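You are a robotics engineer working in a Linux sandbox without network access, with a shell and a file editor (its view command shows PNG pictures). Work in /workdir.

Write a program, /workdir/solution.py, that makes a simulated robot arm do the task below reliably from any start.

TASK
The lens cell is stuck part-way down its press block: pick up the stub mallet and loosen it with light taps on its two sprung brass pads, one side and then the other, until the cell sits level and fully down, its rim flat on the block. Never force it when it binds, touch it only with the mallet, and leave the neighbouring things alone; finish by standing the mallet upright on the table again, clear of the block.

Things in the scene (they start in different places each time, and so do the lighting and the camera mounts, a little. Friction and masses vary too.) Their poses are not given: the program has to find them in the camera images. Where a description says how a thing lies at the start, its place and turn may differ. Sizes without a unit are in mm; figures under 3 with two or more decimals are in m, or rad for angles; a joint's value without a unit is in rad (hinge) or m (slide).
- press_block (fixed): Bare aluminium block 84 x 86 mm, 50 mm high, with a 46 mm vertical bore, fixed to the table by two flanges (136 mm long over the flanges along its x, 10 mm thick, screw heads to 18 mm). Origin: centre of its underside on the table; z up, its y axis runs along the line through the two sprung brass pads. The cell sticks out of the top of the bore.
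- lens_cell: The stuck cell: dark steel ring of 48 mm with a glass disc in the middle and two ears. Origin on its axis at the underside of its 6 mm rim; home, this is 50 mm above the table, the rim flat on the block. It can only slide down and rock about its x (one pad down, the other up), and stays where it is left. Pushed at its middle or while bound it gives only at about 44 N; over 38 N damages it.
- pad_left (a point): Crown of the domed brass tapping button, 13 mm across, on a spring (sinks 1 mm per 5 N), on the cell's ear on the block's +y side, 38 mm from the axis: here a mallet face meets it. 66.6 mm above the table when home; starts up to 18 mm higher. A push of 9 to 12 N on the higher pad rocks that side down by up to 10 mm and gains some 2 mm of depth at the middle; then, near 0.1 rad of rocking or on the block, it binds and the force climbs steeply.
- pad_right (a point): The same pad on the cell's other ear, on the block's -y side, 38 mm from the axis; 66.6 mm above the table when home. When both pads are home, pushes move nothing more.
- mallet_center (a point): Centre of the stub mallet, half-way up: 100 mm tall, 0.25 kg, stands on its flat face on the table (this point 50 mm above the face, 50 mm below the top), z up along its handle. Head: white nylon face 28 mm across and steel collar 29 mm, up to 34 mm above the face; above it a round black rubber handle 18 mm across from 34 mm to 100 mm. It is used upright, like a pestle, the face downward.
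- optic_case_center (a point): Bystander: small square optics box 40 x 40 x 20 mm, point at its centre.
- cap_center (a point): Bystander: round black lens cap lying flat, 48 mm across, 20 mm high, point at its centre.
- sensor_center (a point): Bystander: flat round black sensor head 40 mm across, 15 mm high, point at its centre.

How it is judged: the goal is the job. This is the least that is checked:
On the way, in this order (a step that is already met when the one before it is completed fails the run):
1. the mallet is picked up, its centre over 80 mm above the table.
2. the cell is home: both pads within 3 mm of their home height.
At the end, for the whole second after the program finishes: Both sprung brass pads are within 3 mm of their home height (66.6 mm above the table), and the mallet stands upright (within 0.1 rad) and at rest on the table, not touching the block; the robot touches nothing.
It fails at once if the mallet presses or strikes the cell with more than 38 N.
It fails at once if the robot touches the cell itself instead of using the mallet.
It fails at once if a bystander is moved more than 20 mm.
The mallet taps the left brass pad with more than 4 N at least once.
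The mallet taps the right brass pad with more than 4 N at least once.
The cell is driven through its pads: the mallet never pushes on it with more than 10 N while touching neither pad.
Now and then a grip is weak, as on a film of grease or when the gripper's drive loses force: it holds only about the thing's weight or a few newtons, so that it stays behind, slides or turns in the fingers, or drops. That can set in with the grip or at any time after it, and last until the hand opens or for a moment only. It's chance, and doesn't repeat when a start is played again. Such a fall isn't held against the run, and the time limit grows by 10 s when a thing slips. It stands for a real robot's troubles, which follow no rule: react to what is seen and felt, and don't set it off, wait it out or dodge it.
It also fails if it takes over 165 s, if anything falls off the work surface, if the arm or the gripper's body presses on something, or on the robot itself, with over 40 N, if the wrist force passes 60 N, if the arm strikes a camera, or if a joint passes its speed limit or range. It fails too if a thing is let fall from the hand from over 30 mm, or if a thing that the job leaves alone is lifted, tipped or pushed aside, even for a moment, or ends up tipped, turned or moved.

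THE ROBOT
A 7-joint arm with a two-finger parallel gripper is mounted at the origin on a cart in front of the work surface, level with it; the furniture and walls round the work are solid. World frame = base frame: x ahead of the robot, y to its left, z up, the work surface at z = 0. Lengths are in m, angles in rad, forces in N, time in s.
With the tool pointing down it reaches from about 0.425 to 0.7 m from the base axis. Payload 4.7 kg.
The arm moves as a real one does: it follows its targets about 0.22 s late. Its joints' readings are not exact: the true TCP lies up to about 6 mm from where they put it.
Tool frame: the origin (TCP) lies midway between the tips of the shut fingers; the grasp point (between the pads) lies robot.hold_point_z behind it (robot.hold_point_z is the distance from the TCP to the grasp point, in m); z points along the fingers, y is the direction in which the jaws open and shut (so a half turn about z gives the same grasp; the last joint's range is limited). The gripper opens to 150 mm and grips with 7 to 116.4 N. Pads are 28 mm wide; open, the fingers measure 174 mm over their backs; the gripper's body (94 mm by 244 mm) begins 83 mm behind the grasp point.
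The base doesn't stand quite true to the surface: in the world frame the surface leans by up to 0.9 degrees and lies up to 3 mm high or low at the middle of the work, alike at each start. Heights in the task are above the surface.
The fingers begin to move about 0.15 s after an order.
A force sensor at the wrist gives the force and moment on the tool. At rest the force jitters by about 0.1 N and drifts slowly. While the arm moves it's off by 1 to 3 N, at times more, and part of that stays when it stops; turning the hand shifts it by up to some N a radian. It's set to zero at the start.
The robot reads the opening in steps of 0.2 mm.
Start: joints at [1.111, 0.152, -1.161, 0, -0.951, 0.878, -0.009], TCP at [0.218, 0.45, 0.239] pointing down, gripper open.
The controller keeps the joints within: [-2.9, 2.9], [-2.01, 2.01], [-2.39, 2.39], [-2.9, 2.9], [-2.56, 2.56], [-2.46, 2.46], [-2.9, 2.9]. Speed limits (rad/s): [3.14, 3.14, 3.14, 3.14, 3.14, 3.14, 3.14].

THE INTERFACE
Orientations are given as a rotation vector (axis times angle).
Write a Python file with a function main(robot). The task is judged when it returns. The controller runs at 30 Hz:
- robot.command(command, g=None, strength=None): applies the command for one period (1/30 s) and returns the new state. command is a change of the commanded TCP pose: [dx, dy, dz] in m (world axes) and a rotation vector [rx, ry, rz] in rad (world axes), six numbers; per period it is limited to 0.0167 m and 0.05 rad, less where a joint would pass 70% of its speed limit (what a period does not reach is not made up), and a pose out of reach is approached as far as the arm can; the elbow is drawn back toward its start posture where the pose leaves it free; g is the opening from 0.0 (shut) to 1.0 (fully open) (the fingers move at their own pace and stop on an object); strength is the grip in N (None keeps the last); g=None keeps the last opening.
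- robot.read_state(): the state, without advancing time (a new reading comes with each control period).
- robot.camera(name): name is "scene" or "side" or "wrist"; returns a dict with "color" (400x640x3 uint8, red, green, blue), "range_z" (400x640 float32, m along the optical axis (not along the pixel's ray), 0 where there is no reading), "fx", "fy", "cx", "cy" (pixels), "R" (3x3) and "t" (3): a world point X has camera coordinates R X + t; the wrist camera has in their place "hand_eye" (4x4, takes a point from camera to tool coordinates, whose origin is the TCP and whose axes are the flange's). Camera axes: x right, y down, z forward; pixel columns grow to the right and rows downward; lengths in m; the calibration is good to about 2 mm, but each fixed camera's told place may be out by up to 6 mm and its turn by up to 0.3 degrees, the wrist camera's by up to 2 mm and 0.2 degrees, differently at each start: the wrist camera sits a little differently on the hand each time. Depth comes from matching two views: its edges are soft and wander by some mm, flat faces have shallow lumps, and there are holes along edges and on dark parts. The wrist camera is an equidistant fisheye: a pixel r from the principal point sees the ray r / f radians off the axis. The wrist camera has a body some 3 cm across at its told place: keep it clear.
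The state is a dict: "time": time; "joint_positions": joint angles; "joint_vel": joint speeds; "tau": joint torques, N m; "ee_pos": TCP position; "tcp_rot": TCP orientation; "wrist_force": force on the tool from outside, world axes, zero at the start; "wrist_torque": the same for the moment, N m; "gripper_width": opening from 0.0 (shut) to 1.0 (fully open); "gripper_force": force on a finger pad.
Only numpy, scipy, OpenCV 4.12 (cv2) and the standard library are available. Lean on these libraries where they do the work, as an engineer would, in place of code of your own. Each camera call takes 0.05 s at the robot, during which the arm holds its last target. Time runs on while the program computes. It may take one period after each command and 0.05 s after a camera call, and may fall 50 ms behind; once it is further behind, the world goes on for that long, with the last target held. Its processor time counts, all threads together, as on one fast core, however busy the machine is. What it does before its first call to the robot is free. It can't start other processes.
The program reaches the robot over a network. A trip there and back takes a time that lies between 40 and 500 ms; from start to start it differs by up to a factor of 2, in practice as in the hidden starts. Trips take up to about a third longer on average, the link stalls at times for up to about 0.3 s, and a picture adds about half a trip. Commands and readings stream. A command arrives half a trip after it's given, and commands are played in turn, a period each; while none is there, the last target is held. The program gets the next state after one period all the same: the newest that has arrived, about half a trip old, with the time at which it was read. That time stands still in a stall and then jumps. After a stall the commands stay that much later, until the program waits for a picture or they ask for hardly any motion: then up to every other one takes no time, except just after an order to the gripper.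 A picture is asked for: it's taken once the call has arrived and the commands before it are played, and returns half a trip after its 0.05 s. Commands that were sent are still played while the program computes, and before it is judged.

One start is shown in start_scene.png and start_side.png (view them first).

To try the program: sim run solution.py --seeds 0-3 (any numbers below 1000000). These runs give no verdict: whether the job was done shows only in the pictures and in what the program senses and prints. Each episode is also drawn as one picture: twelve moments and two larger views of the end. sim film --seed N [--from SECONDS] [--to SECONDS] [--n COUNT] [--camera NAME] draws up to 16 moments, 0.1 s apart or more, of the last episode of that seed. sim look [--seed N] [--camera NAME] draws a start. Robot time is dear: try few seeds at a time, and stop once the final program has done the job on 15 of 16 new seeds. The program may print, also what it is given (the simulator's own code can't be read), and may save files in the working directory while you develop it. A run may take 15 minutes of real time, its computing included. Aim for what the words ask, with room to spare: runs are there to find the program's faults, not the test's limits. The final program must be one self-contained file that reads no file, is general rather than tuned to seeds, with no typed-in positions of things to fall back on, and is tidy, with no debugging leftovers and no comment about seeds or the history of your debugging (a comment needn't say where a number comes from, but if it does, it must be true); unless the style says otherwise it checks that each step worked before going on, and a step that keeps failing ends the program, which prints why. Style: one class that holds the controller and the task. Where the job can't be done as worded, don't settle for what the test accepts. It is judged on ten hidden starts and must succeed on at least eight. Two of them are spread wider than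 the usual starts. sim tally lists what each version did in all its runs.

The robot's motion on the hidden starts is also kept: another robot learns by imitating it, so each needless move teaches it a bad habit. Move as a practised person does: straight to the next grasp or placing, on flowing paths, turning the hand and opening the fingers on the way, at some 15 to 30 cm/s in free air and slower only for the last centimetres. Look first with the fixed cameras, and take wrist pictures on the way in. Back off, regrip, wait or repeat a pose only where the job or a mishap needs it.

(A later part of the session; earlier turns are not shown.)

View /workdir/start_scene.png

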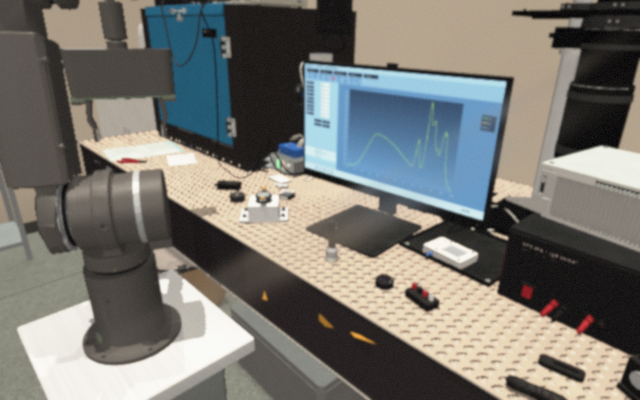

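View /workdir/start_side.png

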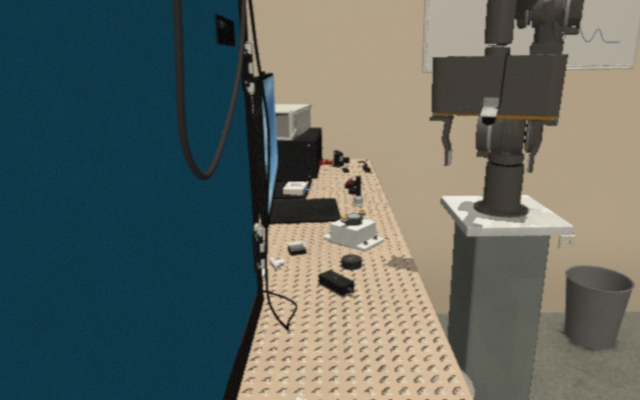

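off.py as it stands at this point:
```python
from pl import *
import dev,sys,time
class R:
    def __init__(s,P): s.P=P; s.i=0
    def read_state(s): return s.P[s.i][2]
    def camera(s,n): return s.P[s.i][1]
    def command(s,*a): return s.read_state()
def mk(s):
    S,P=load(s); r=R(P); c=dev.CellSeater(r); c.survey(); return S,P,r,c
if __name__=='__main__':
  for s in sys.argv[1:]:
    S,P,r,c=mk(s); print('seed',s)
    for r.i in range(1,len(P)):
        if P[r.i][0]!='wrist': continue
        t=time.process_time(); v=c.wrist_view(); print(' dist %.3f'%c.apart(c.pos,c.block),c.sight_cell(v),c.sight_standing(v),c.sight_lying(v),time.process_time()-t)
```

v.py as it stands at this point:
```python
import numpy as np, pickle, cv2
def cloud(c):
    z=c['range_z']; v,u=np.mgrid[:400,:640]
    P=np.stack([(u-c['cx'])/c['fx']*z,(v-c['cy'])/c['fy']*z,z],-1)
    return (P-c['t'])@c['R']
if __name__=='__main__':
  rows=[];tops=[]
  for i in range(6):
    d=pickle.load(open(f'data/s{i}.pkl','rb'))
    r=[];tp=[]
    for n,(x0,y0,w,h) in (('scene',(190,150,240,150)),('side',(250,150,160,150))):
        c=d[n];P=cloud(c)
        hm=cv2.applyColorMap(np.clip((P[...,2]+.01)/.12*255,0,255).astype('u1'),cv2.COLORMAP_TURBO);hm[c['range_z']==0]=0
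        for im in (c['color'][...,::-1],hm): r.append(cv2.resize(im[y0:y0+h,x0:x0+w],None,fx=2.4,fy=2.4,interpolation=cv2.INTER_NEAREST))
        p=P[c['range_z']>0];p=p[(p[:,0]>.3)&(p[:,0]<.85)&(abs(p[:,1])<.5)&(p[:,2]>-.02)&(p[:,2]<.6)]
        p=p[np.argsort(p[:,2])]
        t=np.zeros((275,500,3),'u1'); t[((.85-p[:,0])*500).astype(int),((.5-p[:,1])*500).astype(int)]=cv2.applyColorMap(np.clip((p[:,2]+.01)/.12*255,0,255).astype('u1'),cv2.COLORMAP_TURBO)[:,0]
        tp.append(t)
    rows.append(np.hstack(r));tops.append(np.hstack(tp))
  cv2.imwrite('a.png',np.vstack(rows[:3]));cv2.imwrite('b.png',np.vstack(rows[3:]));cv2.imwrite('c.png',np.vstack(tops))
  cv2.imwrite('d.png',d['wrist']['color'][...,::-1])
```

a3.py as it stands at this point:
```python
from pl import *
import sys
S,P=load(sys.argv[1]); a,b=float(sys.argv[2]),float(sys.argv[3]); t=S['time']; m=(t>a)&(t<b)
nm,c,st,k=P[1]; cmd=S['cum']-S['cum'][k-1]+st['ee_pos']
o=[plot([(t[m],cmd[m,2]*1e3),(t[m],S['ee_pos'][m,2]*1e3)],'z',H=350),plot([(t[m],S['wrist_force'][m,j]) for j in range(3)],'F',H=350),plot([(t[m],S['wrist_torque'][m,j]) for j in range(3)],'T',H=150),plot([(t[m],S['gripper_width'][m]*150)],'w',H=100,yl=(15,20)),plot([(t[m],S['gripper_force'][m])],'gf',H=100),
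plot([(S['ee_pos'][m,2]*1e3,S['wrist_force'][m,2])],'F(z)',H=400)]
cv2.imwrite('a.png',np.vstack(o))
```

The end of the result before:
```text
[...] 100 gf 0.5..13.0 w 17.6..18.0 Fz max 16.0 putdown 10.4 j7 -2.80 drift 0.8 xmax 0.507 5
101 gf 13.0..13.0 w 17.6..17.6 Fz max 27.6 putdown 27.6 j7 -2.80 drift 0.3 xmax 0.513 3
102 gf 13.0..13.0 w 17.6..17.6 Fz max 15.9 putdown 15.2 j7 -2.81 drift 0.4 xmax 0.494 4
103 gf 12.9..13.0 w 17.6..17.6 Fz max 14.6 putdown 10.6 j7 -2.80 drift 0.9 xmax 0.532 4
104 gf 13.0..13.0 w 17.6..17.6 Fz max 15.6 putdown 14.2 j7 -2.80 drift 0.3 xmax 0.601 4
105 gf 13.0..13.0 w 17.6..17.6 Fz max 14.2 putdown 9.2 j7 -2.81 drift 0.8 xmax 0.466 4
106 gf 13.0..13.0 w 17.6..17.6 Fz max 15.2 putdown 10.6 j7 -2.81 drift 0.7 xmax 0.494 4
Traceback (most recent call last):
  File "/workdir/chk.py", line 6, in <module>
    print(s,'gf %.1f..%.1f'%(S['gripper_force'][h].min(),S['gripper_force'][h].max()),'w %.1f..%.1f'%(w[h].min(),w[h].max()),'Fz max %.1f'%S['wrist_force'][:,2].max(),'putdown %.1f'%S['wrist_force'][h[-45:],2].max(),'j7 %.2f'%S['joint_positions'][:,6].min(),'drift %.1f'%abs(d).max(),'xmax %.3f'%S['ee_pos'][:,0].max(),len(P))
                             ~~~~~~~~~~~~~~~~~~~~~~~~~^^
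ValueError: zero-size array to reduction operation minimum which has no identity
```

```bash
cd /workdir; grep -v "drift" last.txt | head -42 | cut -c1-150; cat > off3.py <<'E'
from off import *
for s in sys.argv[1:]:
    S,P,r,c=mk(s); print(s,c.block,c.mallet,len(c.tall),np.degrees(c.facing_block(c.mallet).as_euler('xyz')[2]), S['ee_pos'][-1])
from v import cloud
cam=P[0][1]; W=cloud(cam); hm=cv2.applyColorMap(np.clip((W[...,2]+.01)/.12*255,0,255).astype('u1'),cv2.COLORMAP_TURBO);hm[cam['range_z']==0]=0
cv2.imwrite('c.png',np.hstack([cv2.resize(x[130:330,170:450],None,fx=3,fy=3) for x in (cam['color'][...,::-1],hm)]))
E
python3 off3.py 107; python3 a3.py 100 6 21; cp a.png b.png; python3 a3.py 101 25 35
```

View /workdir/c.png

View /workdir/b.png

View /workdir/a.png

```text
seed 100: ran (45.3 s, 0.08 s of it while the program computed)
  peaks (forces smoothed over 0.04 s; joint_speed as a share of its limit): {'wrist_N': 15.47, 'joint_speed': 0.39}
  printed:
    DBG mallet 5.175 [ 0.4603 -0.0864] [455.1669 -79.4435] 8.553248405456543 0.1001444271755561 330
    DBG grasp 7.4417 0.017552680714857296 12.998110949993134
    DBG cell 11.05 [0.4837 0.2888] [0.4849 0.3106] [0.0765 0.0753] 0.07748545958797953 0.050282724869796604 [115  92] 68.0 [ 0.0096  0.007  -0.0119]
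    DBG surprise 7.0
    13.2 s: the mallet did not meet the pad where it should
    DBG room 0.045
    DBG stand 19.525 0.0
    DBG mallet 22.3417 [0.4625 0.1125] [462.7906 112.3551] 9.200017929077148 0.10034465012917933 363
    DBG cell 22.3417 [0.4849 0.3106] [0.4843 0.3094] [0.0718 0.0782] 0.07698229664837564 0.05025513446085199 [128 106] 67.0 [ 0.0086  0.0068 -0.0114]
    DBG grasp 24.4667 0.017552680714857296 13.001261204481125
    DBG tap t=30.0 side 1 expected 78.2 first 78.2 last 69.0 bottom 61.9 peak 14.3 face 37.7 k 2.20
    DBG tap t=33.1 side 0 expected 76.9 first 76.6 last 67.5 bottom 59.6 peak 12.9 face 37.7 k 2.20
    DBG tap t=35.9 side 1 expected 74.0 first 74.0 last 66.0 bottom 59.0 peak 13.7 face 37.7 k 2.10
    DBG taps 4 0.000653820785656789
    DBG stand 40.675 0.0
    DBG mallet 43.6167 [0.4628 0.1124] [462.3309 111.4738] 9.0100736618042 0.10025947291401817 358
    DBG cell 43.6167 [0.4843 0.3094] [0.4846 0.3102] [0.0665 0.068 ] 0.0764848588817932 0.05008728550458737 [123  94] 67.0 [ 0.0103  0.0072 -0.0122]
    cell seated: pads at 66.5 and 68.0 mm
    LOGKEY 3374112
seed 101: ran (36.46 s, 0.14 s of it while the program computed)
  peaks (forces smoothed over 0.04 s; joint_speed as a share of its limit): {'wrist_N': 27.97, 'joint_speed': 0.48}
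  printed:
    DBG mallet 4.825 [0.4355 0.1086] [436.7266 101.352 ] 8.904553413391113 0.10069220780838872 267
    DBG cell 4.825 [0.4826 0.2881] [0.4928 0.2905] [0.0787 0.0776] 0.07689288541687588 0.05032575814285776 [120 123] 50.0 [ 0.0107  0.0063 -0.0128]
    DBG grasp 7.2333 0.017552680714857296 12.996886521577835
    DBG tap t=12.2 side 0 expected 78.7 first 78.7 last 72.4 bottom 62.8 peak 17.4 face 41.8 k 2.20
    DBG tap t=15.3 side 1 expected 81.1 first 80.5 last 70.5 bottom 63.3 peak 14.9 face 41.8 k 2.20
    DBG tap t=18.4 side 0 expected 77.9 first 78.3 last 68.0 bottom 60.1 peak 16.5 face 41.8 k 1.99
    DBG tap t=21.4 side 1 expected 76.1 first 75.8 last 66.1 bottom 59.1 peak 15.5 face 41.8 k 2.14
    DBG tap t=24.2 side 0 expected 73.8 first 73.8 last 66.7 bottom 58.8 peak 17.3 face 41.3 k 2.05
    DBG tap t=26.9 side 1 expected 70.5 first 71.0 last 66.4 bottom 59.3 peak 17.1 face 41.3 k 2.18
    DBG taps 7 0.0007399120777376311
    DBG stand 31.675 0.0
    DBG mallet 34.8333 [0.4367 0.1014] [436.6655 100.283 ] 8.251765251159668 0.10085437093743488 284
    DBG cell 34.8333 [0.4928 0.2905] [0.4934 0.2894] [0.0668 0.0667] 0.07685207249054035 0.050281303248812914 [119 118] 50.0 [ 0.0102  0.0063 -0.0125]
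    cell seated: pads at 66.8 and 66.7 mm
    LOGKEY 3429707
seed 102: ran (39.26 s, 0.06 s of it while the program computed)
  peaks (forces smoothed over 0.04 s; joint_speed as a share of its limit): {'wrist_N': 15.75, 'joint_speed': 0.41}
107 [0.4919 0.3127] [ 0.5475 -0.217 ] 1027 -41.620155983619824 [0.5088 0.3155 0.2295]
```

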